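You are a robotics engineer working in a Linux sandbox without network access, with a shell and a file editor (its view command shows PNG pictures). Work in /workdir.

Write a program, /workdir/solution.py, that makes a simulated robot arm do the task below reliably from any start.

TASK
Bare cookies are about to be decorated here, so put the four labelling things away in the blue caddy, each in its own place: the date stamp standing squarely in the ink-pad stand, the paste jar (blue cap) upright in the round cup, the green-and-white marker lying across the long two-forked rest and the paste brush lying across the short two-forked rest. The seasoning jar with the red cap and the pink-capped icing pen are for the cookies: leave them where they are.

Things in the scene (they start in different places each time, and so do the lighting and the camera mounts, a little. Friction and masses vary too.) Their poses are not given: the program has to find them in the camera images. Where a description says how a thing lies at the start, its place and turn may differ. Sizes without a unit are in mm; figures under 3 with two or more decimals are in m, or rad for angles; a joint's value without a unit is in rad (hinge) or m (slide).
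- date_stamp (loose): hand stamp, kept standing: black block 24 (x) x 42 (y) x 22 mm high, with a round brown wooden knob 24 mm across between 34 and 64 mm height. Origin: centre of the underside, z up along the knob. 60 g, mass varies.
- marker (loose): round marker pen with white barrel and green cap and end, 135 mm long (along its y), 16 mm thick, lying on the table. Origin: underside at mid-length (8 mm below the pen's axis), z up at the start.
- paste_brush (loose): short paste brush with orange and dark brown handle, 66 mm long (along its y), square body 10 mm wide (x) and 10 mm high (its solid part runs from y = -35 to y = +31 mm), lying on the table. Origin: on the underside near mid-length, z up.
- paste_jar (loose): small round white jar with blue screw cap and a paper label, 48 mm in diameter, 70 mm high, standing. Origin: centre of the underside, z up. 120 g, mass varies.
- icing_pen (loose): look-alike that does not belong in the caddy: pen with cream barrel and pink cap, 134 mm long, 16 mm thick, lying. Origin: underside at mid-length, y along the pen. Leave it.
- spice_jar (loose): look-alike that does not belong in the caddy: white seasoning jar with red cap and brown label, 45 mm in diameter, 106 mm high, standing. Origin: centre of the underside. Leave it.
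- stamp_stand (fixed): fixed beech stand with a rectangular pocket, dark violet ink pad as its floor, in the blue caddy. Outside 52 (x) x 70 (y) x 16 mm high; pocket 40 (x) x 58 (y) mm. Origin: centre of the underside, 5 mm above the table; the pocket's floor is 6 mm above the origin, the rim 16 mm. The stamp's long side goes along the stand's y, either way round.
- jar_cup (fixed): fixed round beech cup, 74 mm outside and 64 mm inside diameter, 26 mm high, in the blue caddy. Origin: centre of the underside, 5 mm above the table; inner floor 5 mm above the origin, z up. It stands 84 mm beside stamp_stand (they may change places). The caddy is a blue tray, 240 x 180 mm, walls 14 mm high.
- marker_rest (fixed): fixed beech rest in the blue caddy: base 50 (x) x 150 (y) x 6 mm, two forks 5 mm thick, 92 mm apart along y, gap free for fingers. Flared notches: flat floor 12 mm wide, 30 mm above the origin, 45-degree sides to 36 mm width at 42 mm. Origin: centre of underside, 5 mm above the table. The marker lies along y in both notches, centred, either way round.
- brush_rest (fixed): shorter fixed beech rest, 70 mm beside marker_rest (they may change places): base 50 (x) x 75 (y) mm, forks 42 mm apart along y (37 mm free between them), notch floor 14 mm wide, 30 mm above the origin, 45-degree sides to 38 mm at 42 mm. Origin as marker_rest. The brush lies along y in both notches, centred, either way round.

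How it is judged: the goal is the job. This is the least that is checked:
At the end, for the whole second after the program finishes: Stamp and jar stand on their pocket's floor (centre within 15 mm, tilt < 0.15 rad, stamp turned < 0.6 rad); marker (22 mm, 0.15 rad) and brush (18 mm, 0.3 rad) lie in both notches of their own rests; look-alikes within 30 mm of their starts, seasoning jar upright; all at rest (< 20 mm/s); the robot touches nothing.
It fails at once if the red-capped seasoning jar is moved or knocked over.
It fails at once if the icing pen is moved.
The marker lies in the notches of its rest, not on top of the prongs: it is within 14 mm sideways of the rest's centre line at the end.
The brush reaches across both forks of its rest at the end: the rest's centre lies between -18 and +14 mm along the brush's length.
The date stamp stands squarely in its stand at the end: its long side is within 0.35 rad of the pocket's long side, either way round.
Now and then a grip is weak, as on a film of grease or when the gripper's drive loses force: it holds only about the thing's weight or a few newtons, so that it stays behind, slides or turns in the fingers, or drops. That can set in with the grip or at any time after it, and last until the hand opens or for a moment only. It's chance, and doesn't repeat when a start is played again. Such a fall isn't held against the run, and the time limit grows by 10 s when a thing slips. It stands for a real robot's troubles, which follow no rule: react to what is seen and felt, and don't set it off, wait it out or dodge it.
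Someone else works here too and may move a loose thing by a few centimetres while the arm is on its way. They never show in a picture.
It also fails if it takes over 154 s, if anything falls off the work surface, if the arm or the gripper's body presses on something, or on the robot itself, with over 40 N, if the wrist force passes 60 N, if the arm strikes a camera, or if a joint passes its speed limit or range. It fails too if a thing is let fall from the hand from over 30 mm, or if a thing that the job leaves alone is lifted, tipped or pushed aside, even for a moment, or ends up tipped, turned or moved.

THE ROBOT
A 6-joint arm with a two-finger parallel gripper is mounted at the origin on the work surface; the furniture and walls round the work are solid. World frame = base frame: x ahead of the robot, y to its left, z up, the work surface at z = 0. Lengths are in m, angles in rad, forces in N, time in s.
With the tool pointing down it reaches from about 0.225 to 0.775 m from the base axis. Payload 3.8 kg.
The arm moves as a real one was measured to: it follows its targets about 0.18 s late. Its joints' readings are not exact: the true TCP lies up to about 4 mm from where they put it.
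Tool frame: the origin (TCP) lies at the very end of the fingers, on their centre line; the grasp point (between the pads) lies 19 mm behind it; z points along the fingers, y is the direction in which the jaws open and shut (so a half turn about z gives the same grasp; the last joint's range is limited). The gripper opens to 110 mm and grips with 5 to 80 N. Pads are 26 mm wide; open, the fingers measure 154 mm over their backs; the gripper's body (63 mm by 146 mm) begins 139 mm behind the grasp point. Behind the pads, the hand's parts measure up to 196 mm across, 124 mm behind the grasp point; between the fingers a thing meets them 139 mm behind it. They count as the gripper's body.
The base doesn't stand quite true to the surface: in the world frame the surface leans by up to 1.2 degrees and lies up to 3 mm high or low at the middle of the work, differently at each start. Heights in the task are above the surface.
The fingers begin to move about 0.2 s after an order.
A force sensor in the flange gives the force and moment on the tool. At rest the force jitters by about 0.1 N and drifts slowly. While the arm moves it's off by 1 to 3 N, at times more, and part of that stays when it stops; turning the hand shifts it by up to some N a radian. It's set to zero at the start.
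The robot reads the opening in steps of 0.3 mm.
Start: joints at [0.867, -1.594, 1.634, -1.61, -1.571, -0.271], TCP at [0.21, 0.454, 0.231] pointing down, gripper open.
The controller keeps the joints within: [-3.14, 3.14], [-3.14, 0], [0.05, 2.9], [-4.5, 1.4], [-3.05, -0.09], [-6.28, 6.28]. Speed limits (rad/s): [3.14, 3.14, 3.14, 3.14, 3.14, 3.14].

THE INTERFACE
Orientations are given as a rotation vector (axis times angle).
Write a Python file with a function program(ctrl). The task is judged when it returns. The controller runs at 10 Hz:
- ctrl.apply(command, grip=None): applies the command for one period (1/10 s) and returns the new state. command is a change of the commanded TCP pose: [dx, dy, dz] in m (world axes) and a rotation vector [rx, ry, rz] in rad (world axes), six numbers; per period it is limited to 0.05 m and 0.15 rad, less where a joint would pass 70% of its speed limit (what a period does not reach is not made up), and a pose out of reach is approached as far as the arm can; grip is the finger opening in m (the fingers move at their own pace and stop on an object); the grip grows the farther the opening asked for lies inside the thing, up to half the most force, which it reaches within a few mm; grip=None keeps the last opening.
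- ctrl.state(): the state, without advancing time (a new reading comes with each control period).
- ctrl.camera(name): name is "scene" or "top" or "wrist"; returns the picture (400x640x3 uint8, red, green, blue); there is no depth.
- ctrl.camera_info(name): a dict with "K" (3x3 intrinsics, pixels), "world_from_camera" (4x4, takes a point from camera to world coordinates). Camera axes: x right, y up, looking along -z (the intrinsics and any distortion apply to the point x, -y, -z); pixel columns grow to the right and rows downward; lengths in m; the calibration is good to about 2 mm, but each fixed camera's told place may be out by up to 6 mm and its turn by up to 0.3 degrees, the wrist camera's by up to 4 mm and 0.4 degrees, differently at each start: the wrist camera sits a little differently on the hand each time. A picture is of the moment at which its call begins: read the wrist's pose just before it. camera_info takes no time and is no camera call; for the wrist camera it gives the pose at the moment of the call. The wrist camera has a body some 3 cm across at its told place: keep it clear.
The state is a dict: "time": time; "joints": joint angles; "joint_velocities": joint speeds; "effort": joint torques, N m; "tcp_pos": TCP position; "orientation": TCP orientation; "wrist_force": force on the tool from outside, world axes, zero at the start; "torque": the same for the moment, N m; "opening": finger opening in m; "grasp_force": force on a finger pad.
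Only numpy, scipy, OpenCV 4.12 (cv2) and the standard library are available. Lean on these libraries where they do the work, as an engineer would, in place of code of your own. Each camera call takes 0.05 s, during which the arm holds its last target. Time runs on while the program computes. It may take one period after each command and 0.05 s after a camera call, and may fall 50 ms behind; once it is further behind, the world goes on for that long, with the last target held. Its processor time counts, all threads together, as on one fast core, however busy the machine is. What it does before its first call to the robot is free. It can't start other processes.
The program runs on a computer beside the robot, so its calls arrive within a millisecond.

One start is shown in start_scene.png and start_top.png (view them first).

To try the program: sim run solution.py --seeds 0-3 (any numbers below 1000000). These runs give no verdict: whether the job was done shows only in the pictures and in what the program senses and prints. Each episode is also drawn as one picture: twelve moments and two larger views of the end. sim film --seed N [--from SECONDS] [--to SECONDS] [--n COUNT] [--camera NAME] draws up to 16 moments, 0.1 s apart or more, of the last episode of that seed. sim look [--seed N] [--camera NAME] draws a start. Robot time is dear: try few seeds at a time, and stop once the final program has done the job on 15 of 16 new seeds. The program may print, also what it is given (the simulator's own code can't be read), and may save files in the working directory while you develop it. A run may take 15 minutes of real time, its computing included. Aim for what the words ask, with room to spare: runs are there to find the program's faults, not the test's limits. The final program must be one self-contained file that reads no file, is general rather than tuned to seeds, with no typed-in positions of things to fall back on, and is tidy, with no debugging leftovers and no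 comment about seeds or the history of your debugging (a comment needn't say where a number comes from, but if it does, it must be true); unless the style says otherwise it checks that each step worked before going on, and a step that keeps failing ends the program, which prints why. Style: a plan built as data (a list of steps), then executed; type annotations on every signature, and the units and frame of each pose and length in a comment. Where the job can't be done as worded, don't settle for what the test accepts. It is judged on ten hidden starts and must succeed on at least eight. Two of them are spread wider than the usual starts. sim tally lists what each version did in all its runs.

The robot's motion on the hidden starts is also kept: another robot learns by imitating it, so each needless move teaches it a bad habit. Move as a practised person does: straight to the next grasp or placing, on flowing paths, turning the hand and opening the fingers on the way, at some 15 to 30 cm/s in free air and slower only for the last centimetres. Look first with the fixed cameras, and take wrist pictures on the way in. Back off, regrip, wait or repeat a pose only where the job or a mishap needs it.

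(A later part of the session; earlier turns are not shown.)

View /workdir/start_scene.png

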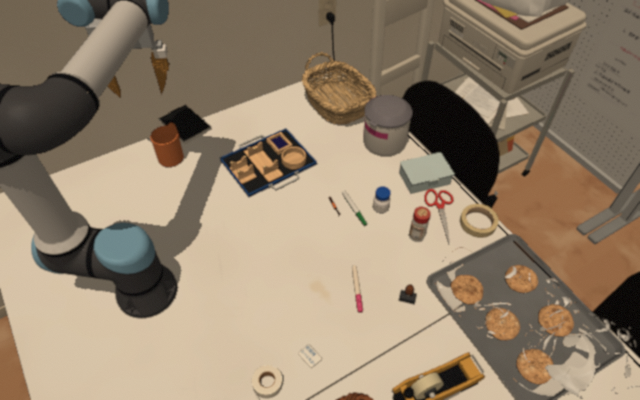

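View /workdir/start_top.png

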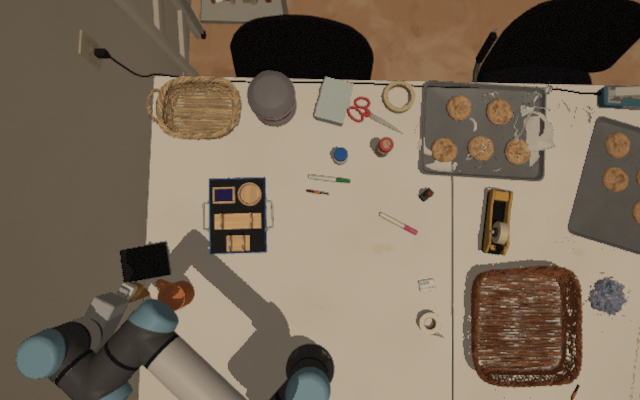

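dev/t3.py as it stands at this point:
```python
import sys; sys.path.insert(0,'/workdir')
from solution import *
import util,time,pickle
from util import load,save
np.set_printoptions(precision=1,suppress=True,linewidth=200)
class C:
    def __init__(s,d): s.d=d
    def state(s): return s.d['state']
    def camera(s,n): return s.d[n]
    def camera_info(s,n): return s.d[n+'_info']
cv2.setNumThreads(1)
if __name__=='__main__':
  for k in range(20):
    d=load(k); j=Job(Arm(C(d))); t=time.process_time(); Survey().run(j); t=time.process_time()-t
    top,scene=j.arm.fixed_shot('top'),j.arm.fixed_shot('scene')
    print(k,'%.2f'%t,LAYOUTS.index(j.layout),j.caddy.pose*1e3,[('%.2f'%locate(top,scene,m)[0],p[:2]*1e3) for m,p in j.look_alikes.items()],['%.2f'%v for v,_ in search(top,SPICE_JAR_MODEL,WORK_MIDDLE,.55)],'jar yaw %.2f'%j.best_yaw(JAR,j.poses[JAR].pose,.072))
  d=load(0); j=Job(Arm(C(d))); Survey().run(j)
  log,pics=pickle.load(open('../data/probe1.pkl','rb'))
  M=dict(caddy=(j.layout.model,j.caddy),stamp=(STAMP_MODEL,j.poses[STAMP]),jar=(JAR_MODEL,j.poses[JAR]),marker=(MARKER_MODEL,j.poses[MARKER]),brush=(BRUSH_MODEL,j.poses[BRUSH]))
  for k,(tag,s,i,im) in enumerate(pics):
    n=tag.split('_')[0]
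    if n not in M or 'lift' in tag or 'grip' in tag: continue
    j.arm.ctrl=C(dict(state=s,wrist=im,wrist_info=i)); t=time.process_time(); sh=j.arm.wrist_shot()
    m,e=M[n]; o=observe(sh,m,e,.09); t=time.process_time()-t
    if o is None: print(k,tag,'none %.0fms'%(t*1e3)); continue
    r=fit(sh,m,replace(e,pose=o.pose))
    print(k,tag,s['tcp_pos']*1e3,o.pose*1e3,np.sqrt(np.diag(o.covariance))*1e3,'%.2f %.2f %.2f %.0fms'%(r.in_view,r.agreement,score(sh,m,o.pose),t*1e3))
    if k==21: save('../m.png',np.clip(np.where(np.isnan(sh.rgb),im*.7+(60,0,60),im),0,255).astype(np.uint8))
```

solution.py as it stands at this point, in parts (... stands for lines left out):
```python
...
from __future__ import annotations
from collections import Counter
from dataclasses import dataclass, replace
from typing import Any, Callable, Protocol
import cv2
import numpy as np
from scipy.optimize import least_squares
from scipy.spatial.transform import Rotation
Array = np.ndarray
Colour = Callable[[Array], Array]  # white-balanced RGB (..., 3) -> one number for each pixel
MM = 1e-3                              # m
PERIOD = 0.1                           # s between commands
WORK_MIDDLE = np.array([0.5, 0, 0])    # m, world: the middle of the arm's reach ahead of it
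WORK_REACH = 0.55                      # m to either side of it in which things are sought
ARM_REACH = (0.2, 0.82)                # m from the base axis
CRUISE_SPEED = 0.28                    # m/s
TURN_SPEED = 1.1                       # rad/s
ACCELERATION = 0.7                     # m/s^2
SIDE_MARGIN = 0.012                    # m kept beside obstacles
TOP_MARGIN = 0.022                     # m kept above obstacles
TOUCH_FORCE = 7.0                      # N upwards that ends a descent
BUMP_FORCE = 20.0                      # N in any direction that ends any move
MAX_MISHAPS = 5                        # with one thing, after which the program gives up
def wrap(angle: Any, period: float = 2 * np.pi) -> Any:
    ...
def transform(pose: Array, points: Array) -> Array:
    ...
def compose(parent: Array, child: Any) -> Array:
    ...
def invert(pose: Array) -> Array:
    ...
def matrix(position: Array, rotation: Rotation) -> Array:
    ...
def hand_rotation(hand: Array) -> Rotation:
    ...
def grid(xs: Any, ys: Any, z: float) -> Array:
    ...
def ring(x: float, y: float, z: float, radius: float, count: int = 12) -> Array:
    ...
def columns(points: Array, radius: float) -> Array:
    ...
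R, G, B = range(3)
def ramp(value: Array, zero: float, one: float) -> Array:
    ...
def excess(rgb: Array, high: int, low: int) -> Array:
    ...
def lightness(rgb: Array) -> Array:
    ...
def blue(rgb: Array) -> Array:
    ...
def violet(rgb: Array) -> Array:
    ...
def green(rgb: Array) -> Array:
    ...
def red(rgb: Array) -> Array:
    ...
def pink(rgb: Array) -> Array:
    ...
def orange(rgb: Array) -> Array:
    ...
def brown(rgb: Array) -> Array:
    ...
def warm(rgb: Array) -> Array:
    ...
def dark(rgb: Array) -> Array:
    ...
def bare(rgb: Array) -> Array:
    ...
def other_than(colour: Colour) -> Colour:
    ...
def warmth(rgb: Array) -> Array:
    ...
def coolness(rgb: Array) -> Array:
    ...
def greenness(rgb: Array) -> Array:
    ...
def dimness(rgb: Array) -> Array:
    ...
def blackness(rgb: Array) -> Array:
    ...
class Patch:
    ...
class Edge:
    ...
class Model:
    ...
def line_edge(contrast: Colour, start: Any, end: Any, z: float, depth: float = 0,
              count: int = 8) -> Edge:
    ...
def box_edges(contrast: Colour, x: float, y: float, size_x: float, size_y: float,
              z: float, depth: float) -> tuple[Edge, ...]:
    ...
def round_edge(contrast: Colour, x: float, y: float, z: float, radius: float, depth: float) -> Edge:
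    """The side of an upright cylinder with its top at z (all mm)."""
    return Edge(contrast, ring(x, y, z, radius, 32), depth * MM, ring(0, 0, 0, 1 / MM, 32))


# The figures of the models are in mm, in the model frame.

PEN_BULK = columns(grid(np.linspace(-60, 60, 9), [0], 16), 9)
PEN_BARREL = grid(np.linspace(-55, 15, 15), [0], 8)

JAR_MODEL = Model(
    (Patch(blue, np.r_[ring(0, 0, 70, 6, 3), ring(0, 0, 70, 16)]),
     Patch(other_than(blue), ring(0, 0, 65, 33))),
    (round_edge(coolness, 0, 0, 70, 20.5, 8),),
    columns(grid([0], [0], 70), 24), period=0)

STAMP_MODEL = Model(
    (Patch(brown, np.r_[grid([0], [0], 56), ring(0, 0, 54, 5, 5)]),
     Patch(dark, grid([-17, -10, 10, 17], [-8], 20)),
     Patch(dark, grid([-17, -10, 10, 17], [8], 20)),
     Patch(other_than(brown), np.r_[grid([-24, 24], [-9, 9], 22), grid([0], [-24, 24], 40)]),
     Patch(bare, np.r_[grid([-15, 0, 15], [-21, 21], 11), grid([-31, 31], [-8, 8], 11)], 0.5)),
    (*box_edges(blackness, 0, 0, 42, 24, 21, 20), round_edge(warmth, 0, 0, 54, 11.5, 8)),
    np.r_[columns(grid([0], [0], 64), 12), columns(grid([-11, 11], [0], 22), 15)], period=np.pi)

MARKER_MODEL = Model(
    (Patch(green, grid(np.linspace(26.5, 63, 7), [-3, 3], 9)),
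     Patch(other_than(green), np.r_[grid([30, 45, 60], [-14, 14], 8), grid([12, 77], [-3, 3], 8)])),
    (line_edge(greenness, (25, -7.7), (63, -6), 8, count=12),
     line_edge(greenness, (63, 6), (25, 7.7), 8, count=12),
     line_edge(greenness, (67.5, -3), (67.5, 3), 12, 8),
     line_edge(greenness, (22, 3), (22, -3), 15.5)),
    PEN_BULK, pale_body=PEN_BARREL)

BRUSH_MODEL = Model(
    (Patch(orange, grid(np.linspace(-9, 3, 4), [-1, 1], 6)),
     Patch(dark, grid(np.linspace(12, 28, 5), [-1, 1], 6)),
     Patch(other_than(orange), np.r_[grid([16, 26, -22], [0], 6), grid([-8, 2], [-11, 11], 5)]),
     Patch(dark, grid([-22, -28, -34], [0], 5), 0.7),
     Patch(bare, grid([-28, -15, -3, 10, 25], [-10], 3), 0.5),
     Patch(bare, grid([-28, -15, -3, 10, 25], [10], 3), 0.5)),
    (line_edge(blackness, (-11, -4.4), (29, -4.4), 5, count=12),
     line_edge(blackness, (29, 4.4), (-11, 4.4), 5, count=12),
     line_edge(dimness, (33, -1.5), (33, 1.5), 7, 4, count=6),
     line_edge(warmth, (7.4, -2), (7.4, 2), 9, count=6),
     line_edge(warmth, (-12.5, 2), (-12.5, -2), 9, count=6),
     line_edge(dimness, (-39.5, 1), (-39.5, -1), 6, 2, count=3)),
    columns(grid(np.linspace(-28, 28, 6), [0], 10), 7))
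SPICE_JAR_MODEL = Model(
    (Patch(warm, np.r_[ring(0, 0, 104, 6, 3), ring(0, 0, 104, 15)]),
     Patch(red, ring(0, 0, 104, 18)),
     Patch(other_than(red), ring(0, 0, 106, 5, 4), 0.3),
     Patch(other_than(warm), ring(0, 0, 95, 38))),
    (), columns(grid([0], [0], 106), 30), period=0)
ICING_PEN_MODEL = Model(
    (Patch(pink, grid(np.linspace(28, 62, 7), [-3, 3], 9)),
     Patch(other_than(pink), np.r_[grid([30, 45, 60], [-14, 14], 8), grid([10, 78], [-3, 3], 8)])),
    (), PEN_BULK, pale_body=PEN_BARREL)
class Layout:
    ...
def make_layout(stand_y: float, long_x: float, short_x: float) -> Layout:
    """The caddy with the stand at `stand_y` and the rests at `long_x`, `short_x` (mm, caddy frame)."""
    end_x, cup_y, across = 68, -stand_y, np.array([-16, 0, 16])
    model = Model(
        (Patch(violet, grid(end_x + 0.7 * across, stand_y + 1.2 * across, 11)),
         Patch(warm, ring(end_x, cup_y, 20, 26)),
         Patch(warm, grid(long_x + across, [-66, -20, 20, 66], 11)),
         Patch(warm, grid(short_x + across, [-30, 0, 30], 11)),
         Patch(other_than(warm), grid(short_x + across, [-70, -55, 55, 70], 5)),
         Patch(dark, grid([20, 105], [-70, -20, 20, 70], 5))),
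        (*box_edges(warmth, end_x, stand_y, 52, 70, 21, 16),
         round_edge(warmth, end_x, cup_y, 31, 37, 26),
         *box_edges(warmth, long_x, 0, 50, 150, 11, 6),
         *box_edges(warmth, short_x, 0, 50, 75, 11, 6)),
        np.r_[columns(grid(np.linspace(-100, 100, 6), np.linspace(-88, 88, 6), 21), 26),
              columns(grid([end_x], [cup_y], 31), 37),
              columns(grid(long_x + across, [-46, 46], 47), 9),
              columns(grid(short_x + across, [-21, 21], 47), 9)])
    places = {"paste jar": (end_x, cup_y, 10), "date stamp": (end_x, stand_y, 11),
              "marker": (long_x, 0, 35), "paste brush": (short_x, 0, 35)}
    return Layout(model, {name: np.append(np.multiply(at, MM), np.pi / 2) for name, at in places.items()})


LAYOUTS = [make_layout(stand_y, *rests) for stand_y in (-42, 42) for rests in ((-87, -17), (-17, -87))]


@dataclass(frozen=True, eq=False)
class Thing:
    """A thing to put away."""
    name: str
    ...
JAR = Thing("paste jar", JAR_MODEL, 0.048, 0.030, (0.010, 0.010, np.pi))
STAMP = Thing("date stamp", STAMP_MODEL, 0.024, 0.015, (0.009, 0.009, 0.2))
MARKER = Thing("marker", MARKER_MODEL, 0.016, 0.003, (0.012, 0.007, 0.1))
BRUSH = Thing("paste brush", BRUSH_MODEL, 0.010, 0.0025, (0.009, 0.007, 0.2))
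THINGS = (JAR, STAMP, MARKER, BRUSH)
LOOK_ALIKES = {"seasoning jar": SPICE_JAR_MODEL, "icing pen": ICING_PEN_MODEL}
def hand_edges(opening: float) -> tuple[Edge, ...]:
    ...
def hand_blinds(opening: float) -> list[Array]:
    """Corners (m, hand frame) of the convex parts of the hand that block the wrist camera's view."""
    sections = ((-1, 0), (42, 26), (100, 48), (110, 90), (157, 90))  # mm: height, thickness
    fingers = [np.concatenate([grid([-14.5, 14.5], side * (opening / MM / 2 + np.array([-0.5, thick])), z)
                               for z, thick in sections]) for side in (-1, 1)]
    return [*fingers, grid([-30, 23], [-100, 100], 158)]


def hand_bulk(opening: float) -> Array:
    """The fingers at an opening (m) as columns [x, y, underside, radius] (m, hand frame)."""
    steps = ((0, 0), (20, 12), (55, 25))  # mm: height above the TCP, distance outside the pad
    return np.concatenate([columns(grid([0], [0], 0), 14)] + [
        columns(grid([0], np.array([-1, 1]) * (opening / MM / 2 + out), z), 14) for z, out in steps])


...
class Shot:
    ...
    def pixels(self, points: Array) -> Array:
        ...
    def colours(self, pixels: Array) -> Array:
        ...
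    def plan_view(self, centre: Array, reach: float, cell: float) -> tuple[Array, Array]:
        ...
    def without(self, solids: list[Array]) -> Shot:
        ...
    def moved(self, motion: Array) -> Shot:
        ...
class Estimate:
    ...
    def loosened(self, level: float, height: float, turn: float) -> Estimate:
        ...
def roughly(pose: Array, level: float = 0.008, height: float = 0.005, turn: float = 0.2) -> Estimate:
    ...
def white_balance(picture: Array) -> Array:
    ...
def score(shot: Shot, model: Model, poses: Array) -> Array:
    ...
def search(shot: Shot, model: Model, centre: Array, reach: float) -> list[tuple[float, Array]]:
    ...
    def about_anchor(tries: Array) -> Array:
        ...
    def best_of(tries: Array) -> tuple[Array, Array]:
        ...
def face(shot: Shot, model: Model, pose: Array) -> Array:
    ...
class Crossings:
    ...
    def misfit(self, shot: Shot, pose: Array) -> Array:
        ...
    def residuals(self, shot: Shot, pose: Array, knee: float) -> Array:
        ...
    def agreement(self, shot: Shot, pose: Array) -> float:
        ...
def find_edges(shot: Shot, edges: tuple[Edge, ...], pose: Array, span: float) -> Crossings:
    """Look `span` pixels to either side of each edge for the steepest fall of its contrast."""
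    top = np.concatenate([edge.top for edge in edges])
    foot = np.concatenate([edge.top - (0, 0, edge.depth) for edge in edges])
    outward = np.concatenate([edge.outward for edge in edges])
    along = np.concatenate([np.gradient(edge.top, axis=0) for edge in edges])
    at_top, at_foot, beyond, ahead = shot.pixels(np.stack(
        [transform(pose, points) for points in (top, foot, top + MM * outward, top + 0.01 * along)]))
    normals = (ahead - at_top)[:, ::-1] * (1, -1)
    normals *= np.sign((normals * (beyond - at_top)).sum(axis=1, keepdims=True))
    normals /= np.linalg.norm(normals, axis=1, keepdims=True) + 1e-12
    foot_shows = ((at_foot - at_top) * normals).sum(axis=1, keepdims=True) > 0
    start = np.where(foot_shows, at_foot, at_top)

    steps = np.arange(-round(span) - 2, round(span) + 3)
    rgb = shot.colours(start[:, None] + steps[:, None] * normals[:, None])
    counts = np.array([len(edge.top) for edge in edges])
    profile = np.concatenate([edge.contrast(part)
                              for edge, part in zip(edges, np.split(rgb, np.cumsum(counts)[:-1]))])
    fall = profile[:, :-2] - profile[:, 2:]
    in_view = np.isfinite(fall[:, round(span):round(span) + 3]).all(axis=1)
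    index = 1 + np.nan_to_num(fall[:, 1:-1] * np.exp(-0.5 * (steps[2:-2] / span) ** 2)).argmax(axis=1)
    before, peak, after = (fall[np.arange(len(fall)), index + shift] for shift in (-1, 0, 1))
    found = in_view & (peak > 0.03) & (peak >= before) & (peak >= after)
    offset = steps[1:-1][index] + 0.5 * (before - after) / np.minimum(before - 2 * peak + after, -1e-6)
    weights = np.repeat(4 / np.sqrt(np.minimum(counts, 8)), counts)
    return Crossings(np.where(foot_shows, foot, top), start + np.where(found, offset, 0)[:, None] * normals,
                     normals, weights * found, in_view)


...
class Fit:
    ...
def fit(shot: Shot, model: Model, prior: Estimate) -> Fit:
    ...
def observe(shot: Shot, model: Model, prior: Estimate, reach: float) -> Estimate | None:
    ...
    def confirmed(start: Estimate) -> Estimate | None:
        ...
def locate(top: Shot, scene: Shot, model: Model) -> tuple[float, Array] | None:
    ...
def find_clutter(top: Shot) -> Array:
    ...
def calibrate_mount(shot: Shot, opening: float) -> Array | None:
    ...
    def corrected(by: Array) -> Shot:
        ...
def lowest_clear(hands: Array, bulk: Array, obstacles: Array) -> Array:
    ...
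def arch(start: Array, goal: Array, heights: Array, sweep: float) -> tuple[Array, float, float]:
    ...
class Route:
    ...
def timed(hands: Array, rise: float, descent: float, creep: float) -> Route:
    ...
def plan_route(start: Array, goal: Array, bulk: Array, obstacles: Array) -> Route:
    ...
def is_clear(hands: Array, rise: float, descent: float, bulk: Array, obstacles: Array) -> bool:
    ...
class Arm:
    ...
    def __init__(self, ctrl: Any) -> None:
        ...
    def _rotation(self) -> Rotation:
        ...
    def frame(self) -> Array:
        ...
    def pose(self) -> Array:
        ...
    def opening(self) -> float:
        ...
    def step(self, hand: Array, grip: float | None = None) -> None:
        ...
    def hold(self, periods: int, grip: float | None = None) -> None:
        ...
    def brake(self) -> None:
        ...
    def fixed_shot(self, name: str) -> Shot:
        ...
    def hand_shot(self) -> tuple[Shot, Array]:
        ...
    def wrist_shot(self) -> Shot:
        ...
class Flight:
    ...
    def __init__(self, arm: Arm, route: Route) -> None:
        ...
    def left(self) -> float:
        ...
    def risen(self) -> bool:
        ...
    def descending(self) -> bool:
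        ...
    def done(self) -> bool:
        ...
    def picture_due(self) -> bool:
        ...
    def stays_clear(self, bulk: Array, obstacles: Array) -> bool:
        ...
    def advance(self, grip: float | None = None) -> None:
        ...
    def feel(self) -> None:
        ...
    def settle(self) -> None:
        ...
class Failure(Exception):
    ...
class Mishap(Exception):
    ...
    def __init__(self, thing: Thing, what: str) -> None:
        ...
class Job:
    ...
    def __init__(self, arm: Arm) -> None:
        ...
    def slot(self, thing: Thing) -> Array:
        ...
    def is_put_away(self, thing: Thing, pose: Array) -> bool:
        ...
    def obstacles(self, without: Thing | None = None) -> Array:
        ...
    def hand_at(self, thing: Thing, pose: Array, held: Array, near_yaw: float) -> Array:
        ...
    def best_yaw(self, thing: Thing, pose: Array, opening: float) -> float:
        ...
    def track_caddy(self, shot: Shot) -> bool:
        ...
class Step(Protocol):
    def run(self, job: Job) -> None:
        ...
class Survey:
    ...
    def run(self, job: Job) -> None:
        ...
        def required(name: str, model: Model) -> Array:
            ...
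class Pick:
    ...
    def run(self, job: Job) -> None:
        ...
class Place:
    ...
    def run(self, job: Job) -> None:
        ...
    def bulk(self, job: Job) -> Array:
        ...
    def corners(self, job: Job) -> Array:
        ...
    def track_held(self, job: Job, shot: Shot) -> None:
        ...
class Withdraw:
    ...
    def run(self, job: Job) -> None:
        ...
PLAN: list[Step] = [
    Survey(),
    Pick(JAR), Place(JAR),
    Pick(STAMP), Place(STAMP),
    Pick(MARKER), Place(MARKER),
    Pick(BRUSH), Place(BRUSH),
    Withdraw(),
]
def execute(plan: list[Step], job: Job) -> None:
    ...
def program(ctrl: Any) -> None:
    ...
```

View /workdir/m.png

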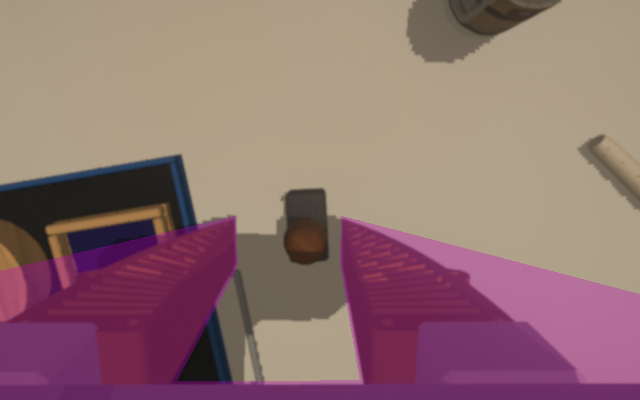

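```bash
cd /workdir; python3 - <<'E'
s=open('solution.py').read()
a=s.index("    sections = ((-1, 0)"); b=s.index("def hand_bulk")
s=s[:a]+'''    finger = ((-1, 0.5), (42, 25), (100, 42), (157, 42))  # mm: height, thickness
    holder = ((97, 90), (157, 90))
    parts = [np.concatenate([grid([-14.5, 14.5], side * (opening / MM / 2 + np.array([-0.5, thickness])), z)
                             for z, thickness in part]) for part in (finger, holder) for side in (-1, 1)]
    return [*parts, grid([-30, 23], [-100, 100], 158)]


'''+s[b:]
open('solution.py','w').write(s)
E
cat > dev/t4.py <<'E'
from t3 import *
np.set_printoptions(precision=2)
d=load(0); j=Job(Arm(C(d))); Survey().run(j)
log,pics=pickle.load(open('../data/probe1.pkl','rb'))
M=dict(caddy=(j.layout.model,[.4328,.2743,-.0015,.22]),stamp=(STAMP_MODEL,[.533,.1335,-.001,.1]),jar=(JAR_MODEL,[.702,-.1127,0,0]),marker=(MARKER_MODEL,[.4488,-.353,-.001,-.1]),brush=(BRUSH_MODEL,[.384,-.2155,.0005,4.96]))
I=[]
for k in (6,8,17,21,32,35,47,51,62,66):
    tag,s,i,im=pics[k]; m,p=M[tag]
    j.arm.ctrl=C(dict(state=s,wrist=im,wrist_info=i)); sh=j.arm.wrist_shot()
    r=fit(sh,m,roughly(np.array(p),.002,.0001,.03)); p=r.estimate.pose
    f=find_edges(sh,m.edges,p,3); mis=np.where(f.weights>0,f.misfit(sh,p),np.nan)
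    mm=np.linalg.norm(sh.camera[:3,3]-p[:3])/410*1e3
    parts=np.split(-mis*mm,np.cumsum([len(e.top) for e in m.edges])[:-1])
    print(k,tag,p*1e3,r.agreement,np.array([np.nanmedian(x) for x in parts]),np.array([np.nanstd(x) for x in parts]))
    c=sh.pixels(p[:3]+(0,0,.02)).astype(int); h=200 if tag=='caddy' else 80; 
    if tag=='marker': c=sh.pixels(transform(p,np.array([[.045,0,0]]))[0]).astype(int)
    f_=480/(2*h); A=np.array([[f_,0,240-c[0]*f_],[0,f_,240-c[1]*f_]]); o=cv2.warpAffine(np.where(np.isnan(sh.rgb),im*.7+(60,0,60),im).clip(0,255).astype(np.uint8),A,(480,480),flags=cv2.INTER_CUBIC)
    for u,v,w in zip(f.pixels,sh.pixels(transform(p,f.points)),f.weights):
        cv2.circle(o,tuple((A@np.r_[v,1]).round().astype(int)),1,(0,255,255),-1)
        if w: cv2.circle(o,tuple((A@np.r_[u,1]).round().astype(int)),1,(255,0,0),-1)
    I.append(o)
I+=[I[0]*0]*2
save('../m.png',np.vstack([np.hstack(I[i:i+4]) for i in (0,4,8)]))
E
cd dev; python3 t4.py 2>/dev/null
```

View /workdir/m.png

```text
6 caddy [432.92 274.27  -1.5  219.1 ] 0.6982758620689655 [ 0.06   nan  0.06 -0.05 -0.41  0.38 -0.24  0.8   0.18 -0.07  0.68 -0.22 -0.44] [0.14  nan 0.13 0.09 0.29 0.13 0.15 0.1  0.23 0.09 0.1  0.03 0.41]
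8 caddy [432.27 274.88  -1.5  216.74] 0.6851851851851852 [-0.06   nan -0.02 -0.89 -0.62  0.83 -0.36  0.43  0.08  0.21  0.84 -0.27 -0.69] [0.11  nan 0.1  0.09 0.3  0.04 0.24 0.11 0.21 0.15 0.07 0.08 0.4 ]
17 stamp [534.44 134.15  -1.01  99.56] 0.5 [-0.05 -2.27 -0.37 -0.08 -0.55] [0.08 0.05 0.54 0.07 0.46]
21 stamp [534.14 134.32  -1.01  90.11] 0.421875 [-0.08 -1.99 -0.25  0.16 -0.48] [0.17 0.06 0.9  0.76 0.66]
32 jar [ 702.09 -112.74   -0.      0.17] 0.84375 [-0.05] [0.29]
35 jar [ 702.55 -112.43   -0.01   -0.09] 0.65625 [-0.06] [0.55]
47 marker [ 448.44 -353.6    -1.   -100.4 ] 0.575 [-0.18 -0.68 -0.05 -0.65] [0.11 0.08 0.06 0.05]
51 marker [ 448.9  -353.25   -1.    -96.89] 0.65 [-0.13 -0.23  0.02 -0.49] [0.06 0.19 0.04 0.03]
62 brush [ 384.02 -216.31    0.5  4963.86] 0.6888888888888889 [-0.17 -0.26 -0.55  0.19 -0.42  0.32] [0.27 0.22 0.09 0.03 0.1  0.2 ]
66 brush [ 384.3  -215.81    0.5  4959.67] 0.5555555555555556 [-0.16 -0.16 -0.58  0.15 -0.27  0.24] [0.2  0.14 0.07 0.06 0.09 0.24]
```

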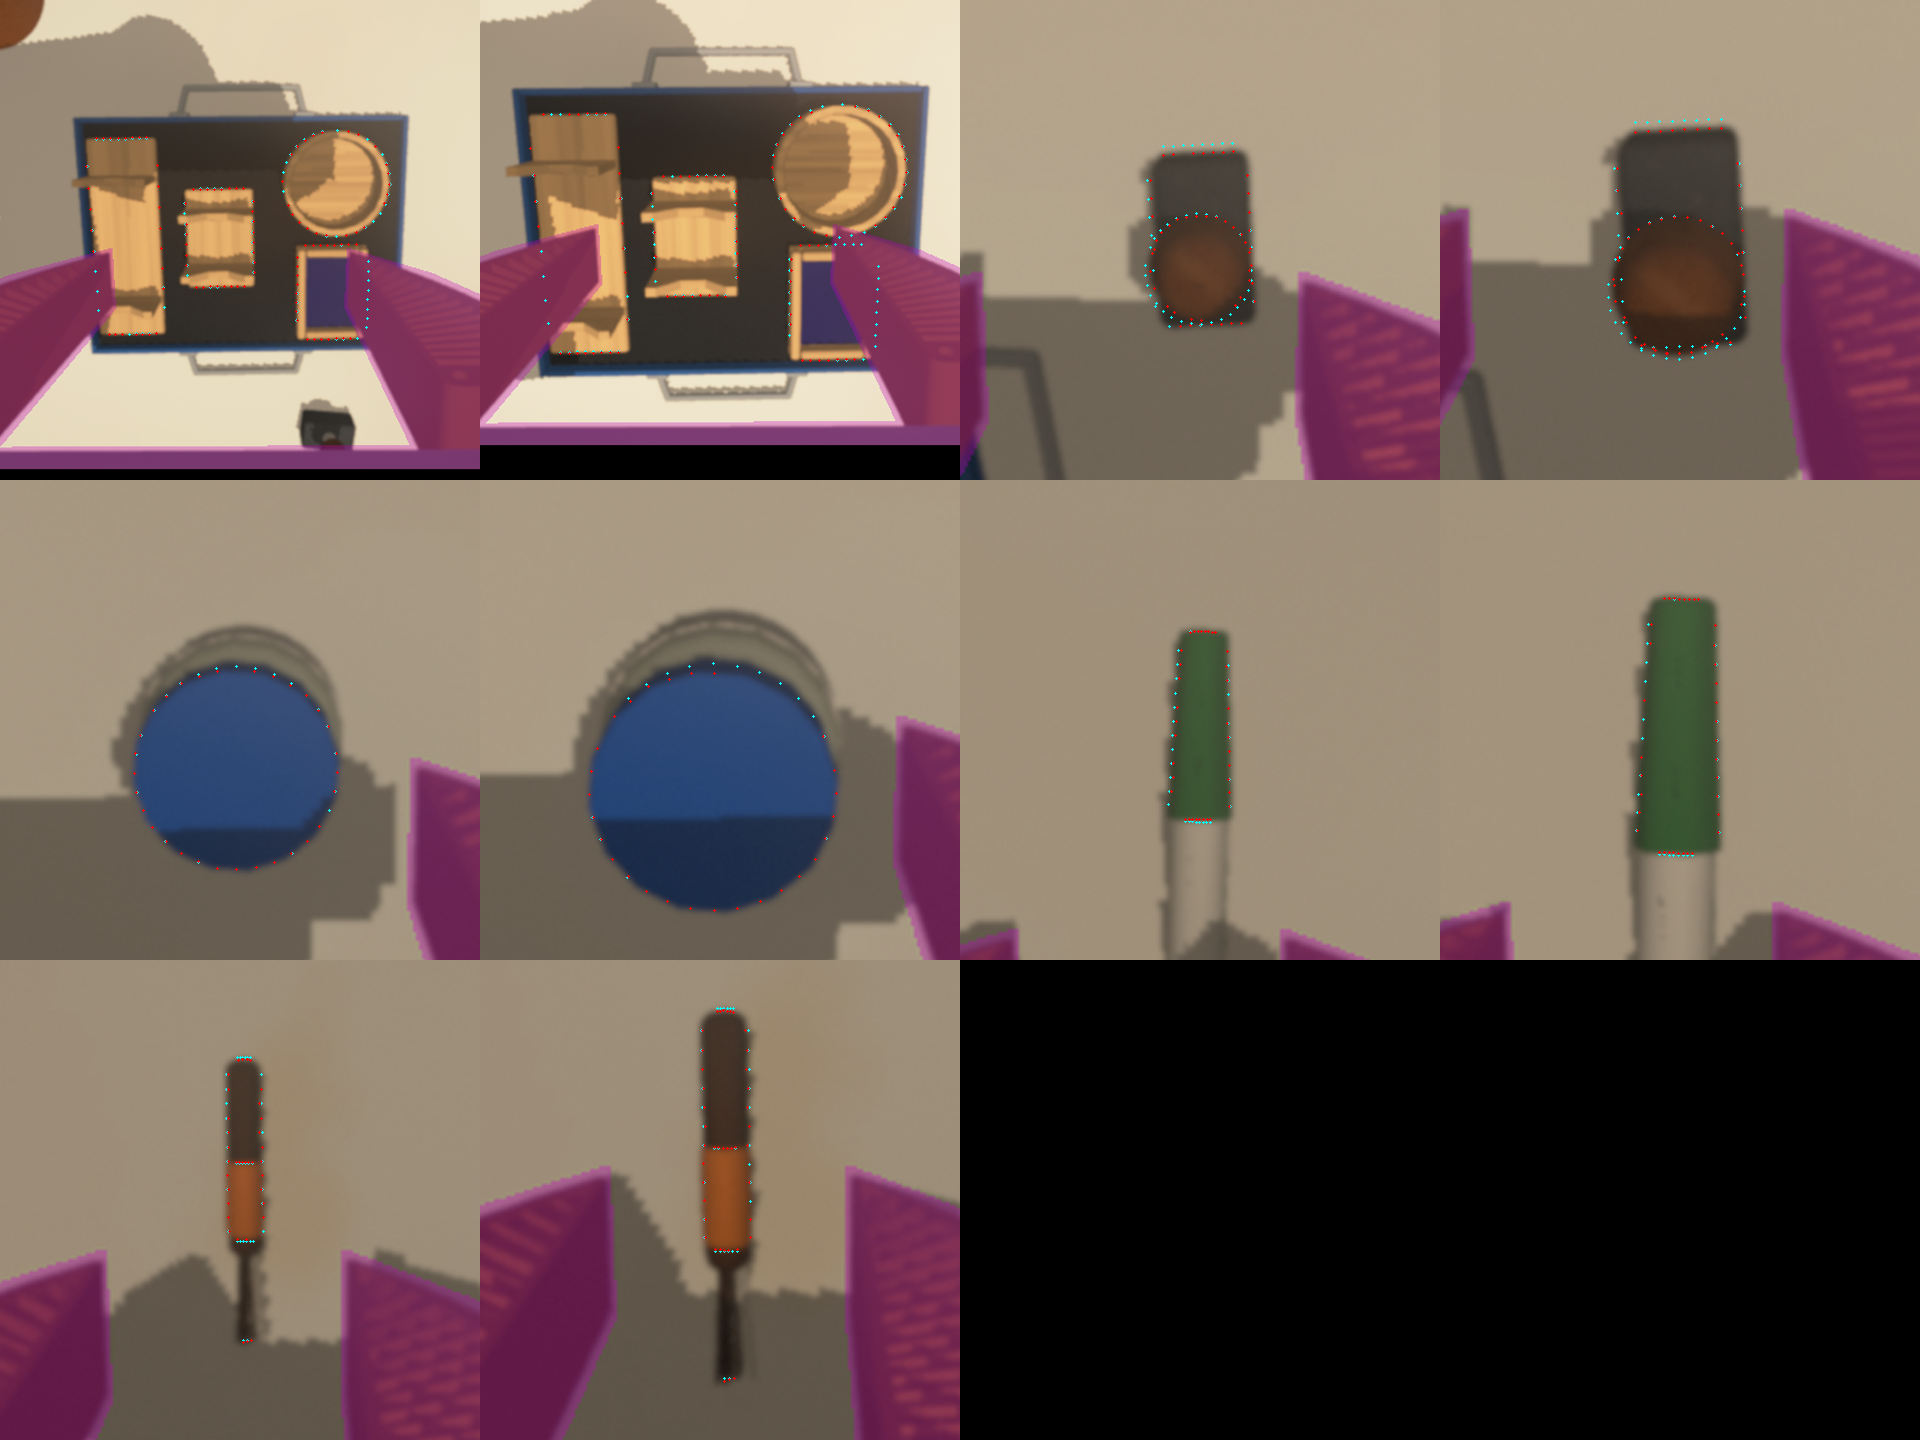

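```bash
cd /workdir; python3 - <<'E'
s=open('solution.py').read()
a=s.index("    index = 1 + np.nan_to_num(fall"); b=s.index("    offset = steps[1:-1]")
s=s[:a]+'''    peaks = (fall[:, 1:-1] > 0.03) & (fall[:, 1:-1] >= fall[:, :-2]) & (fall[:, 1:-1] >= fall[:, 2:])
    index = 1 + np.where(peaks, fall[:, 1:-1] * np.exp(-0.5 * (steps[2:-2] / span) ** 2), 0).argmax(axis=1)
    before, peak, after = (fall[np.arange(len(fall)), index + shift] for shift in (-1, 0, 1))
    found = in_view & peaks.any(axis=1)
'''+s[b:]
s=s.replace("box_edges(blackness, 0, 0, 42, 24, 21, 20), round_edge(warmth, 0, 0, 54, 11.5, 8)","box_edges(blackness, 0, 0, 40.5, 23.5, 20, 16), round_edge(warmth, 0, 0, 53, 11, 5)")
s=s.replace("round_edge(coolness, 0, 0, 70, 20.5, 8)","round_edge(coolness, 0, 0, 70, 20.5, 2)")
s=s.replace("(25, -7.7), (63, -6)","(25, -7.4), (63, -5.7)").replace("(63, 6), (25, 7.7)","(63, 5.7), (25, 7.4)").replace("(22, 3), (22, -3)","(22.5, 3), (22.5, -3)")
s=s.replace("4.4)","4.2)").replace("(33, -1.5), (33, 1.5)","(32.5, -1.5), (32.5, 1.5)").replace("(-12.5, 2), (-12.5, -2)","(-12.2, 2), (-12.2, -2)").replace("(7.4, -2), (7.4, 2)","(7.55, -2), (7.55, 2)").replace("-39.5","-39.8")
s=s.replace("end_x, cup_y, across = 68,","end_x, cup_y, across = 67.5,").replace("((-87, -17), (-17, -87))","((-87.5, -17.5), (-17.5, -87.5))")
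open('solution.py','w').write(s)
E
cat > dev/wrap.py <<'E'

# ---- development recorder
import pickle as _pk, os as _os, traceback as _tb, time as _time
_orig=program
_LOG=dict(steps=[],pics=[],events=[],touch=[])
class _Rec:
    def __init__(s,c): s.c=c; s.tag=''
    def state(s): return s.c.state()
    def apply(s,cmd,grip=None):
        cmd,grip=_hook(s,cmd,grip)
        st=s.c.apply(cmd,grip); _LOG['steps'].append((s.tag,np.array(cmd),grip,st)); return st
    def camera_info(s,n): return s.c.camera_info(n)
    def camera(s,n):
        st=s.c.state(); i=s.c.camera_info(n); im=s.c.camera(n); _LOG['pics'].append((s.tag,n,st,i,im)); return im
def _hook(rec,cmd,grip): return cmd,grip
def _wrap(cls):
    run=cls.run
    def r(self,job):
        tag=cls.__name__+' '+(self.thing.name if hasattr(self,'thing') else '')
        job.arm.ctrl.tag=tag; t0=job.arm.state['time']; err=None
        try: return run(self,job)
        except Exception as e: err=str(e); raise
        finally:
            _LOG['events'].append((tag,t0,job.arm.state['time'],err,{t.name:e.pose for t,e in job.poses.items()},job.caddy.pose,np.array(job.held),LAYOUTS.index(job.layout),job.arm.pose,job.arm.mount))
    cls.run=r
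for _n in ('Survey','Pick','Place','Withdraw','Find','StandUp'):
    if _n in globals(): _wrap(globals()[_n])
#EXTRA
def program(ctrl):
    try: _orig(_Rec(ctrl))
    except Exception: print(_tb.format_exc()); 
    finally:
        c=_LOG['pics'][0][3]['world_from_camera'][:3,3]
        name='%s_%04d'%(_RUN,int(abs(c[0]*1e7))%10000)
        _pk.dump(_LOG,open(f'/workdir/data/{name}.pkl','wb')); print('log',name)
E
cat > dev/extra_touch.py <<'E'
_settle=Flight.settle
def _s(self):
    _settle(self)
    arm=self.arm; tag=arm.ctrl.tag
    if tag in('Pick marker','Pick paste brush'):
        arm.ctrl.tag='touch'; arm.hold(3); f0=arm.state['wrist_force'][2]; g=arm.target.copy(); Z=[]
        for k in range(16):
            arm.step(arm.target-(0,0,.0008,0,0)); Z.append((arm.pose[2],arm.state['wrist_force'][2]-f0,arm.state['grasp_force']))
            if Z[-1][1]>3: break
        z=Z[-1][0]+Z[-1][1]/6000
        _LOG['touch'].append((tag,g,z)); print(tag,'goal z %.1f table %.1f'%(g[2]*1e3,z*1e3), 'f0',f0-self.calm[2])
        g[2]=z+.0025; arm.step(g); arm.hold(2); arm.ctrl.tag=tag
Flight.settle=_s
E
cat > dev/go.sh <<'E'
#!/bin/bash
# usage: go.sh runname seeds [extra]
cd /workdir
python3 - "$1" "$3" <<'P'
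import sys
w=open('dev/wrap.py').read()
if sys.argv[2]: w=w.replace('#EXTRA',open('dev/'+sys.argv[2]).read())
open('dev/recorded.py','w').write(open('solution.py').read()+f'\n_RUN={sys.argv[1]!r}\n'+w)
P
sim run dev/recorded.py --seeds $2
E
chmod +x dev/go.sh; (cd dev; python3 t3.py | tail -52 | grep -v none); dev/go.sh a 2-4 extra_touch.py
```

```text
6 caddy [430.9 285.1 150. ] [433.5 274.4  -1.4 218.5] [0.1 0.1 0.5 1.5] 0.91 0.98 0.99 15ms
7 caddy_mv [431.7 285.2 127.6] [433.2 274.5  -1.5 219.5] [0.1 0.1 0.4 1.5] 0.89 0.98 0.93 11ms
8 caddy [431.  285.   80.3] [433.3 275.1  -0.9 220.7] [0.1 0.1 0.4 1.4] 0.85 0.87 0.88 21ms
13 stamp_mv [502.7 181.  150. ] [533.2 132.8  -7.1  93. ] [ 0.3  0.5  2.3 22.8] 1.00 0.94 1.00 15ms
14 stamp_mv [519.  157.1 150. ] [533.9 133.1  -6.6 118.3] [ 0.5  0.2  2.5 19.1] 1.00 0.94 1.00 15ms
15 stamp [528. 144. 150.] [533.9 133.4  -6.8  99.9] [ 0.5  0.1  2.5 17.7] 1.00 0.89 1.00 14ms
16 stamp_mv [528.7 144.  121.8] [533.4 133.6  -6.7  99.8] [ 0.5  0.1  2.2 17.1] 1.00 0.88 1.00 14ms
17 stamp [528.  144.   90.3] [533.5 133.8  -5.3 110.6] [ 0.5  0.1  1.9 14.4] 1.00 0.89 1.00 14ms
18 stamp_mv [528.1 144.   85.1] [533.3 133.8  -6.  108.6] [ 0.5  0.1  1.8 14.1] 1.00 0.81 1.00 14ms
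19 stamp_mv [528.1 144.   61.4] [534.  133.9  -2.9 102.7] [ 0.5  0.1  1.7 13.1] 1.00 0.81 1.00 15ms
20 stamp_mv [528.  144.   36.6] [533.  134.1  -4.7 101.9] [ 0.3  0.1  1.1 12.7] 1.00 0.70 1.00 16ms
21 stamp [528. 144.  30.] [533.  134.1  -4.9 101.7] [ 0.3  0.1  1.  12.7] 1.00 0.66 1.00 16ms
26 jar_mv [556.1 102.9 150.1] [ 695.2 -106.6   -3.9  189. ] [ 0.8  2.1  3.3 96.7] 0.78 0.60 0.93 29ms
27 jar_mv [595.1  45.5 150.2] [ 698.6 -112.6   -0.4   85.2] [  0.4   1.5   3.1 118.6] 1.00 1.00 1.00 14ms
28 jar_mv [638.2 -18.6 150.3] [ 699.8 -112.1    1.4  132.1] [  0.1   0.7   2.5 125.8] 1.00 1.00 1.00 16ms
29 jar_mv [674.4 -72.9 150.2] [ 701.5 -112.5    2.6  143.7] [  0.4   0.2   2.5 124.5] 1.00 1.00 1.00 15ms
30 jar [ 694.9 -103.9  150. ] [ 702.9 -113.2    3.8  208.9] [  0.6   0.2   2.9 115.4] 1.00 1.00 1.00 18ms
31 jar_mv [ 695.6 -104.2  122. ] [ 702.9 -113.     3.1  180.3] [  0.6   0.1   2.6 114.2] 1.00 1.00 1.00 17ms
32 jar [ 695.  -104.    90.3] [ 703.  -112.8    2.6  215.3] [  0.6   0.1   2.5 109.6] 1.00 1.00 1.00 13ms
33 jar_mv [ 695.2 -104.1   82.5] [ 702.6 -112.7    1.2  178.3] [  0.5   0.1   2.  120.4] 1.00 1.00 1.00 12ms
34 jar_mv [ 695.  -104.    54.7] [ 702.7 -112.5    0.8  149.4] [  0.7   0.1   2.3 112.1] 1.00 1.00 1.00 11ms
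35 jar [ 695.  -104.    45.1] [ 702.6 -112.5    0.3  144.2] [  0.7   0.1   2.1 114.8] 1.00 1.00 1.00 16ms
43 marker_mv [ 512.1 -283.9  150.1] [ 446.4 -353.9   -2.2 -107. ] [ 0.8  1.   4.5 15.4] 0.72 0.97 1.00 12ms
44 marker_mv [ 470.2 -324.6  150. ] [ 447.3 -354.3   -4.6 -101.6] [ 0.3  0.5  2.2 11.6] 1.00 1.00 1.00 11ms
45 marker [ 447.1 -346.9  150. ] [ 448.  -354.2   -4.  -101.4] [ 0.2  0.5  2.1 11.8] 1.00 1.00 1.00 11ms
46 marker_mv [ 447.4 -347.5  121.8] [ 448.2 -353.8   -2.8 -104.2] [ 0.2  0.5  1.9 10.7] 1.00 1.00 1.00 11ms
47 marker [ 447.  -347.    90.3] [ 448.4 -353.9   -2.   -97.6] [0.2 0.4 1.5 9.3] 1.00 1.00 1.00 11ms
48 marker_mv [ 447.1 -347.1   85.6] [ 448.3 -353.9   -2.6  -97.2] [0.2 0.4 1.5 9.2] 1.00 1.00 1.00 10ms
49 marker_mv [ 447.1 -347.1   62.8] [ 448.5 -353.6   -1.5  -99.2] [0.2 0.4 1.3 8.5] 1.00 1.00 1.00 11ms
50 marker_mv [ 447.1 -347.1   32.7] [ 448.7 -353.3   -0.9 -100. ] [0.1 0.3 1.  7.4] 1.00 1.00 1.00 11ms
51 marker [ 447.  -347.    12.1] [ 448.9 -353.2   -0.4 -101.8] [0.1 0.3 0.9 7. ] 1.00 1.00 1.00 11ms
57 brush_mv [ 415.1 -278.7  150.2] [ 384.4 -215.    -2.9 4962.4] [ 0.4  0.6  1.8 13.9] 1.00 1.00 0.81 11ms
58 brush_mv [ 396.6 -239.   150.2] [ 384.1 -215.9   -1.9 4961.8] [ 0.2  0.4  1.7 12. ] 1.00 1.00 0.98 12ms
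59 brush_mv [ 383.9 -212.2  150.1] [ 383.8 -216.5   -1.3 4961.8] [ 0.2  0.3  1.6 11.1] 1.00 1.00 1.00 17ms
60 brush [ 381.  -206.1  150. ] [ 383.8 -216.9    0.5 4963.3] [ 0.2  0.3  1.7 12.1] 1.00 1.00 1.00 14ms
61 brush_mv [ 381.5 -206.5  121.7] [ 383.9 -216.4   -0.7 4963.7] [ 0.2  0.3  1.5 10.6] 1.00 1.00 1.00 10ms
62 brush [ 381.  -206.    90.3] [ 384.  -216.4    0.5 4962.4] [0.1 0.2 1.1 9.6] 1.00 1.00 1.00 11ms
63 brush_mv [ 381.  -206.    85.5] [ 384.  -216.2    0.3 4961.2] [0.1 0.2 1.1 9.5] 1.00 1.00 0.99 11ms
64 brush_mv [ 381.2 -206.2   62.7] [ 384.1 -216.    -0.2 4963. ] [0.1 0.2 1.  8.6] 1.00 1.00 0.99 13ms
65 brush_mv [ 381.1 -206.1   32.7] [ 384.1 -215.9    0.2 4961.1] [0.1 0.2 0.8 7.8] 1.00 1.00 0.99 23ms
66 brush [ 381.  -206.    12.1] [ 384.3 -215.7    0.1 4962.7] [0.1 0.2 0.7 7.2] 1.00 1.00 0.97 14ms
seed 2: ran (37.98 s, 0.23 s of it while the program computed)
  peaks (forces smoothed over 0.04 s; joint_speed as a share of its limit): {'wrist_N': 9.8, 'joint_speed': 0.46}; upsets: ['date_stamp was moved 19 mm at 4.1 s']
  printed:
    Pick marker goal z -6.3 table -7.7 f0 -0.38033983771328844
    Pick paste brush goal z -3.6 table -3.5 f0 3.2487175751554287
    log a_2962
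seed 3: ran (35.52 s, 0.27 s of it while the program computed)
  peaks (forces smoothed over 0.04 s; joint_speed as a share of its limit): {'wrist_N': 36.57, 'joint_speed': 0.48}; upsets: ['date_stamp was moved 25 mm at 2.1 s']
  printed:
    Pick marker goal z -4.7 table -5.6 f0 -0.6715198178231885
    Pick paste brush goal z 1.9 table -6.0 f0 0.09160957899676098
    log a_2552
seed 4: ran (37.54 s, 0.24 s of it while the program computed)
  peaks (forces smoothed over 0.04 s; joint_speed as a share of its limit): {'wrist_N': 30.38, 'joint_speed': 0.52}
  printed:
    Pick marker goal z 4.2 table 2.3 f0 -0.47859387712459567
    Pick paste brush goal z 5.0 table 3.8 f0 -0.33136267269499314
    log a_8223
seed 2 drawn, picture: /workdir/pics/film_24_2.png
seed 3 drawn, picture: /workdir/pics/film_24_3.png
seed 4 drawn, picture: /workdir/pics/film_24_4.png
3 run
```

View /workdir/pics/film_24_3.png

```bash
cd /workdir/dev; cat > show.py <<'E'
import sys,pickle,numpy as np,cv2
np.set_printoptions(precision=1,suppress=True,linewidth=220)
def L(n): return pickle.load(open(f'/workdir/data/{n}.pkl','rb'))
if __name__=='__main__':
  for n in sys.argv[1:]:
    g=L(n); print(n)
    for e in g['events']:
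        S=[s for s in g['steps'] if e[1]<s[3]['time']<=e[2]]
        F=np.array([s[3]['wrist_force'] for s in S]) if S else np.zeros((1,3))
        print('  %-18s %5.1f-%5.1f'%e[:3],e[3] or '','hand',e[8]*1e3,'held',e[6]*1e3,'caddy',e[5]*1e3,'maxF %.0f'%np.abs(F-np.median(F,0)).max(),'zmax %.0f'%max([s[3]['tcp_pos'][2]*1e3 for s in S],default=0), 'grip %.1f/%.0f'%((S[len(S)//2][3]['opening']*1e3,S[len(S)//2][3]['grasp_force']) if S else (0,0)))
E
python3 show.py a_2962 a_2552 a_8223
```

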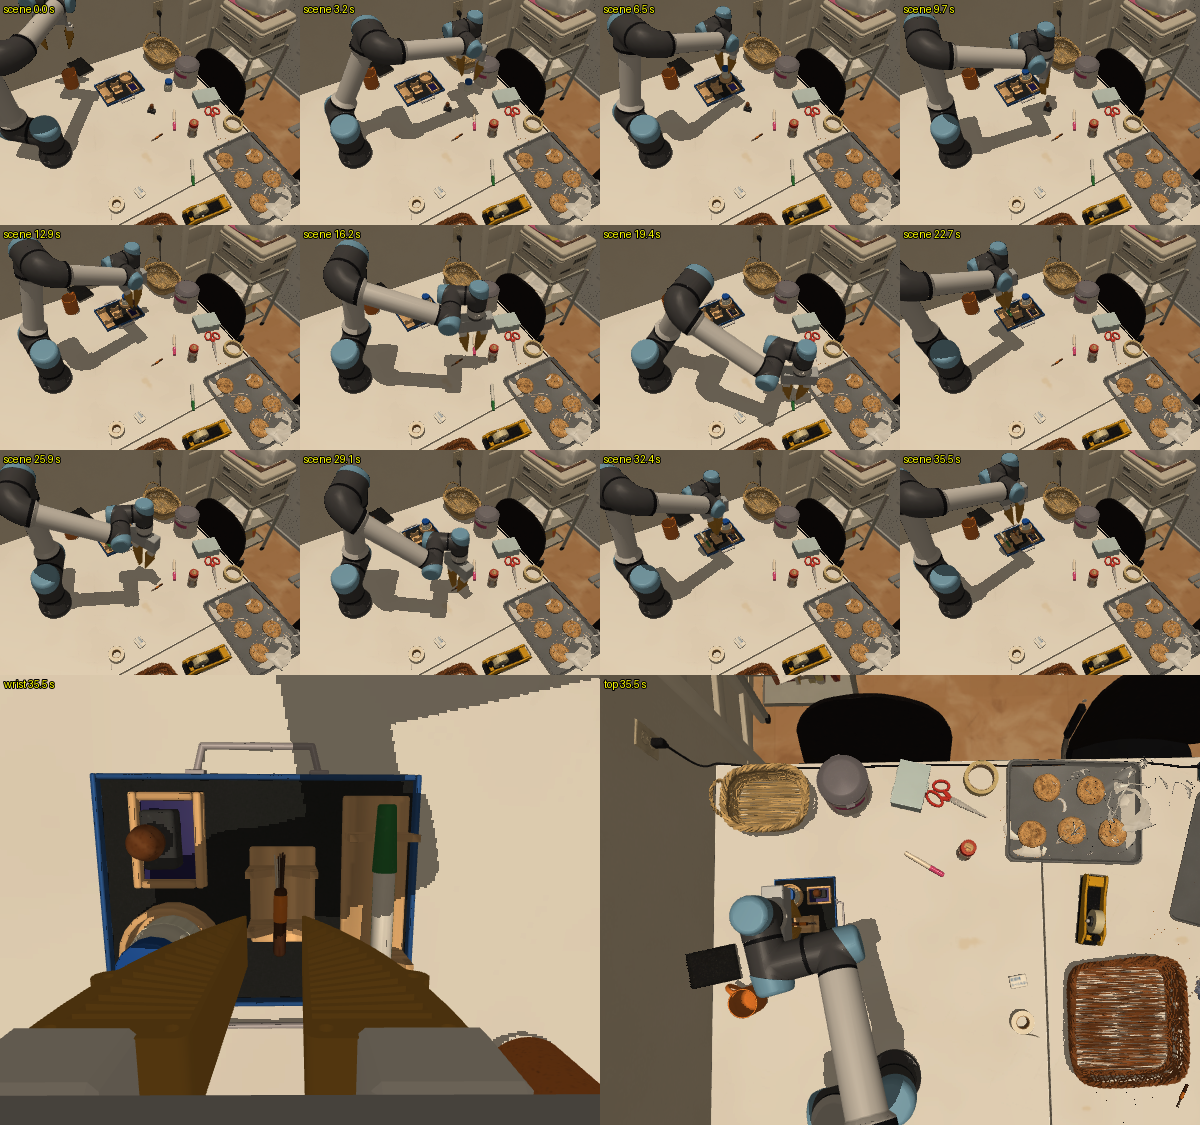

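```text
a_2962
  Survey               0.0-  0.0  hand [ 209.7  453.9  231.1 1138.    -0. ] held [0. 0. 0. 0.] caddy [ 588.3  171.4    0.5 6082.5] maxF 0 zmax 0 grip 0.0/0
  Pick paste jar       0.0-  5.1  hand [ 652.2 -169.4   31.9 1138.     0. ] held [ -0.    0.  -30.2   0. ] caddy [ 588.3  171.4    0.5 6082.5] maxF 2 zmax 231 grip 71.9/0
  Place paste jar      5.1-  8.4  hand [ 637.7  113.5   39.1 1138.     0. ] held [ -0.    0.  -30.2   0. ] caddy [ 580.7  168.9   -1.  6067.7] maxF 3 zmax 172 grip 41.7/19
  Pick date stamp      8.4- 12.0  hand [ 476.8 -196.6    8.7 1267.4   -0. ] held [  0.   0. -15.   0.] caddy [ 580.7  168.9   -1.  6067.7] maxF 3 zmax 141 grip 48.0/0
  Place date stamp    12.0- 15.8  hand [ 654.8  195.8   24.9 1362.9    0. ] held [  0.   0. -15.   0.] caddy [ 580.1  168.6   -1.1 6075.3] maxF 6 zmax 133 grip 19.5/40
  Pick marker         15.8- 21.4  hand [ 520.8 -385.1   -5.2 1100.3    0.1] held [   0.     0.    -4.  3141.6] caddy [ 580.1  168.6   -1.1 6075.3] maxF 6 zmax 139 grip 40.0/0
  Place marker        21.4- 25.4  hand [ 563.2  171.4   37.6 1356.5    0. ] held [   0.     0.    -4.  3141.6] caddy [ 580.3  167.7   -1.5 6068.9] maxF 3 zmax 107 grip 9.4/40
  Pick paste brush    25.4- 32.4  hand [ 480.7  -38.8   -1.  2693.4   -0. ] held [-0.   0.  -5.1  0. ] caddy [ 580.3  167.7   -1.5 6068.9] maxF 9 zmax 103 grip 33.9/0
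  Place paste brush   32.4- 35.7  hand [ 495.1  185.1   38.8 1357.6    0. ] held [-0.   0.  -5.1  0. ] caddy [ 580.6  166.6   -1.3 6070. ] maxF 2 zmax 103 grip 3.7/40
  Withdraw            35.7- 36.6  hand [ 495.3  185.1  127.  1357.6   -0.2] held [-0.   0.  -5.1  0. ] caddy [ 580.6  166.6   -1.3 6070. ] maxF 1 zmax 127 grip 27.9/0
a_2552
  Survey               0.0-  0.0  hand [ 209.7  453.9  231.1 1138.    -0. ] held [0. 0. 0. 0.] caddy [456.4 251.2   0.2  48.6] maxF 0 zmax 0 grip 0.0/0
  Pick paste jar       0.0-  4.6  hand [705.2 117.5  35.5 614.4  -0. ] held [  0.   0. -30.   0.] caddy [456.4 251.2   0.2  48.6] maxF 2 zmax 231 grip 71.9/0
  Place paste jar      4.6-  7.6  hand [522.  296.6  45.8 614.4  -0.7] held [  0.   0. -30.   0.] caddy [456.4 251.2   0.2  48.6] maxF 17 zmax 117 grip 42.7/40
  Pick date stamp      7.6- 11.3  hand [ 522.1   32.7   13.3 -851.6    0. ] held [   0.     0.   -15.1 3141.6] caddy [456.4 251.2   0.2  48.6] maxF 2 zmax 141 grip 48.0/0
  Place date stamp    11.3- 14.0  hand [  525.9   212.6    26.3 -1522.2    -0. ] held [   0.     0.   -15.1 3141.6] caddy [456.4 251.2   0.2  48.6] maxF 2 zmax 95 grip 20.8/40
  Pick marker         14.0- 19.6  hand [  524.9  -395.9    -3.1 -2122.3    -0. ] held [  -0.     0.    -4.6 6283.2] caddy [456.4 251.2   0.2  48.6] maxF 9 zmax 134 grip 40.0/0
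  Place marker        19.6- 23.9  hand [  367.8   249.4    35.8 -1538.3     0. ] held [  -0.     0.    -4.6 6283.2] caddy [455.3 252.3  -3.9  32.4] maxF 2 zmax 110 grip 9.1/40
  Pick paste brush    23.9- 29.7  hand [  473.2  -148.4    -3.5 -2912.8     0. ] held [   0.     0.     2.9 6283.2] caddy [455.3 252.3  -3.9  32.4] maxF 7 zmax 104 grip 33.9/0
  Place paste brush   29.7- 33.2  hand [  438.5   252.8    37.2 -1535.1     0.3] held [   0.     0.     2.9 6283.2] caddy [455.3 253.3  -5.4  35.7] maxF 33 zmax 98 grip 3.4/40
  Withdraw            33.2- 34.2  hand [  438.7   252.9   125.5 -1535.1     0.4] held [   0.     0.     2.9 6283.2] caddy [455.3 253.3  -5.4  35.7] maxF 2 zmax 126 grip 27.9/0
a_8223
  Survey               0.0-  0.0  hand [ 209.7  453.9  231.1 1138.    -0. ] held [0. 0. 0. 0.] caddy [ 529.6  280.3    0.1 6074.8] maxF 0 zmax 0 grip 0.0/0
  Pick paste jar       0.0-  5.4  hand [ 604.7 -234.2   36.6 1138.     0. ] held [  0.    0.  -30.1   0. ] caddy [ 529.6  280.3    0.1 6074.8] maxF 2 zmax 231 grip 71.9/0
  Place paste jar      5.4-  9.0  hand [ 589.5  222.8   49.2 1138.1   -1.1] held [  0.    0.  -30.1   0. ] caddy [ 532.1  278.6   -1.4 6062.7] maxF 27 zmax 128 grip 42.3/40
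  Pick date stamp      9.0- 13.3  hand [ 458.6 -214.9   18.7 2609.1   -0. ] held [ -0.    0.  -15.1   0. ] caddy [ 532.1  278.6   -1.4 6062.7] maxF 3 zmax 145 grip 48.0/0
  Place date stamp    13.3- 17.4  hand [ 606.3  304.2   25.3 1348.1    0. ] held [ -0.    0.  -15.1   0. ] caddy [ 531.2  278.2   -0.8 6060.5] maxF 8 zmax 136 grip 20.8/40
  Pick marker         17.4- 22.2  hand [ 470.2  -43.9    4.8 2197.6    0.1] held [   0.1    0.    -3.4 3141.6] caddy [ 531.2  278.2   -0.8 6060.5] maxF 10 zmax 130 grip 40.0/0
  Place marker        22.2- 25.6  hand [ 447.1  295.5   40.8 1351.3   -0.3] held [   0.1    0.    -3.4 3141.6] caddy [ 532.3  276.5   -1.6 6063.6] maxF 14 zmax 101 grip 11.8/40
  Pick paste brush    25.6- 31.0  hand [ 426.  -348.3    6.3 2345.3   -0. ] held [  -0.     0.    -3.8 3141.6] caddy [ 532.3  276.5   -1.6 6063.6] maxF 9 zmax 109 grip 33.9/0
  Place paste brush   31.0- 35.2  hand [ 514.5  281.6   36.9 1352.4    0. ] held [  -0.     0.    -3.8 3141.6] caddy [ 531.6  277.8   -1.9 6064.8] maxF 8 zmax 108 grip 6.4/40
  Withdraw            35.2- 36.2  hand [ 514.7  281.7  125.1 1352.4   -0.3] held [  -0.     0.    -3.8 3141.6] caddy [ 531.6  277.8   -1.9 6064.8] maxF 1 zmax 125 grip 27.9/0
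```

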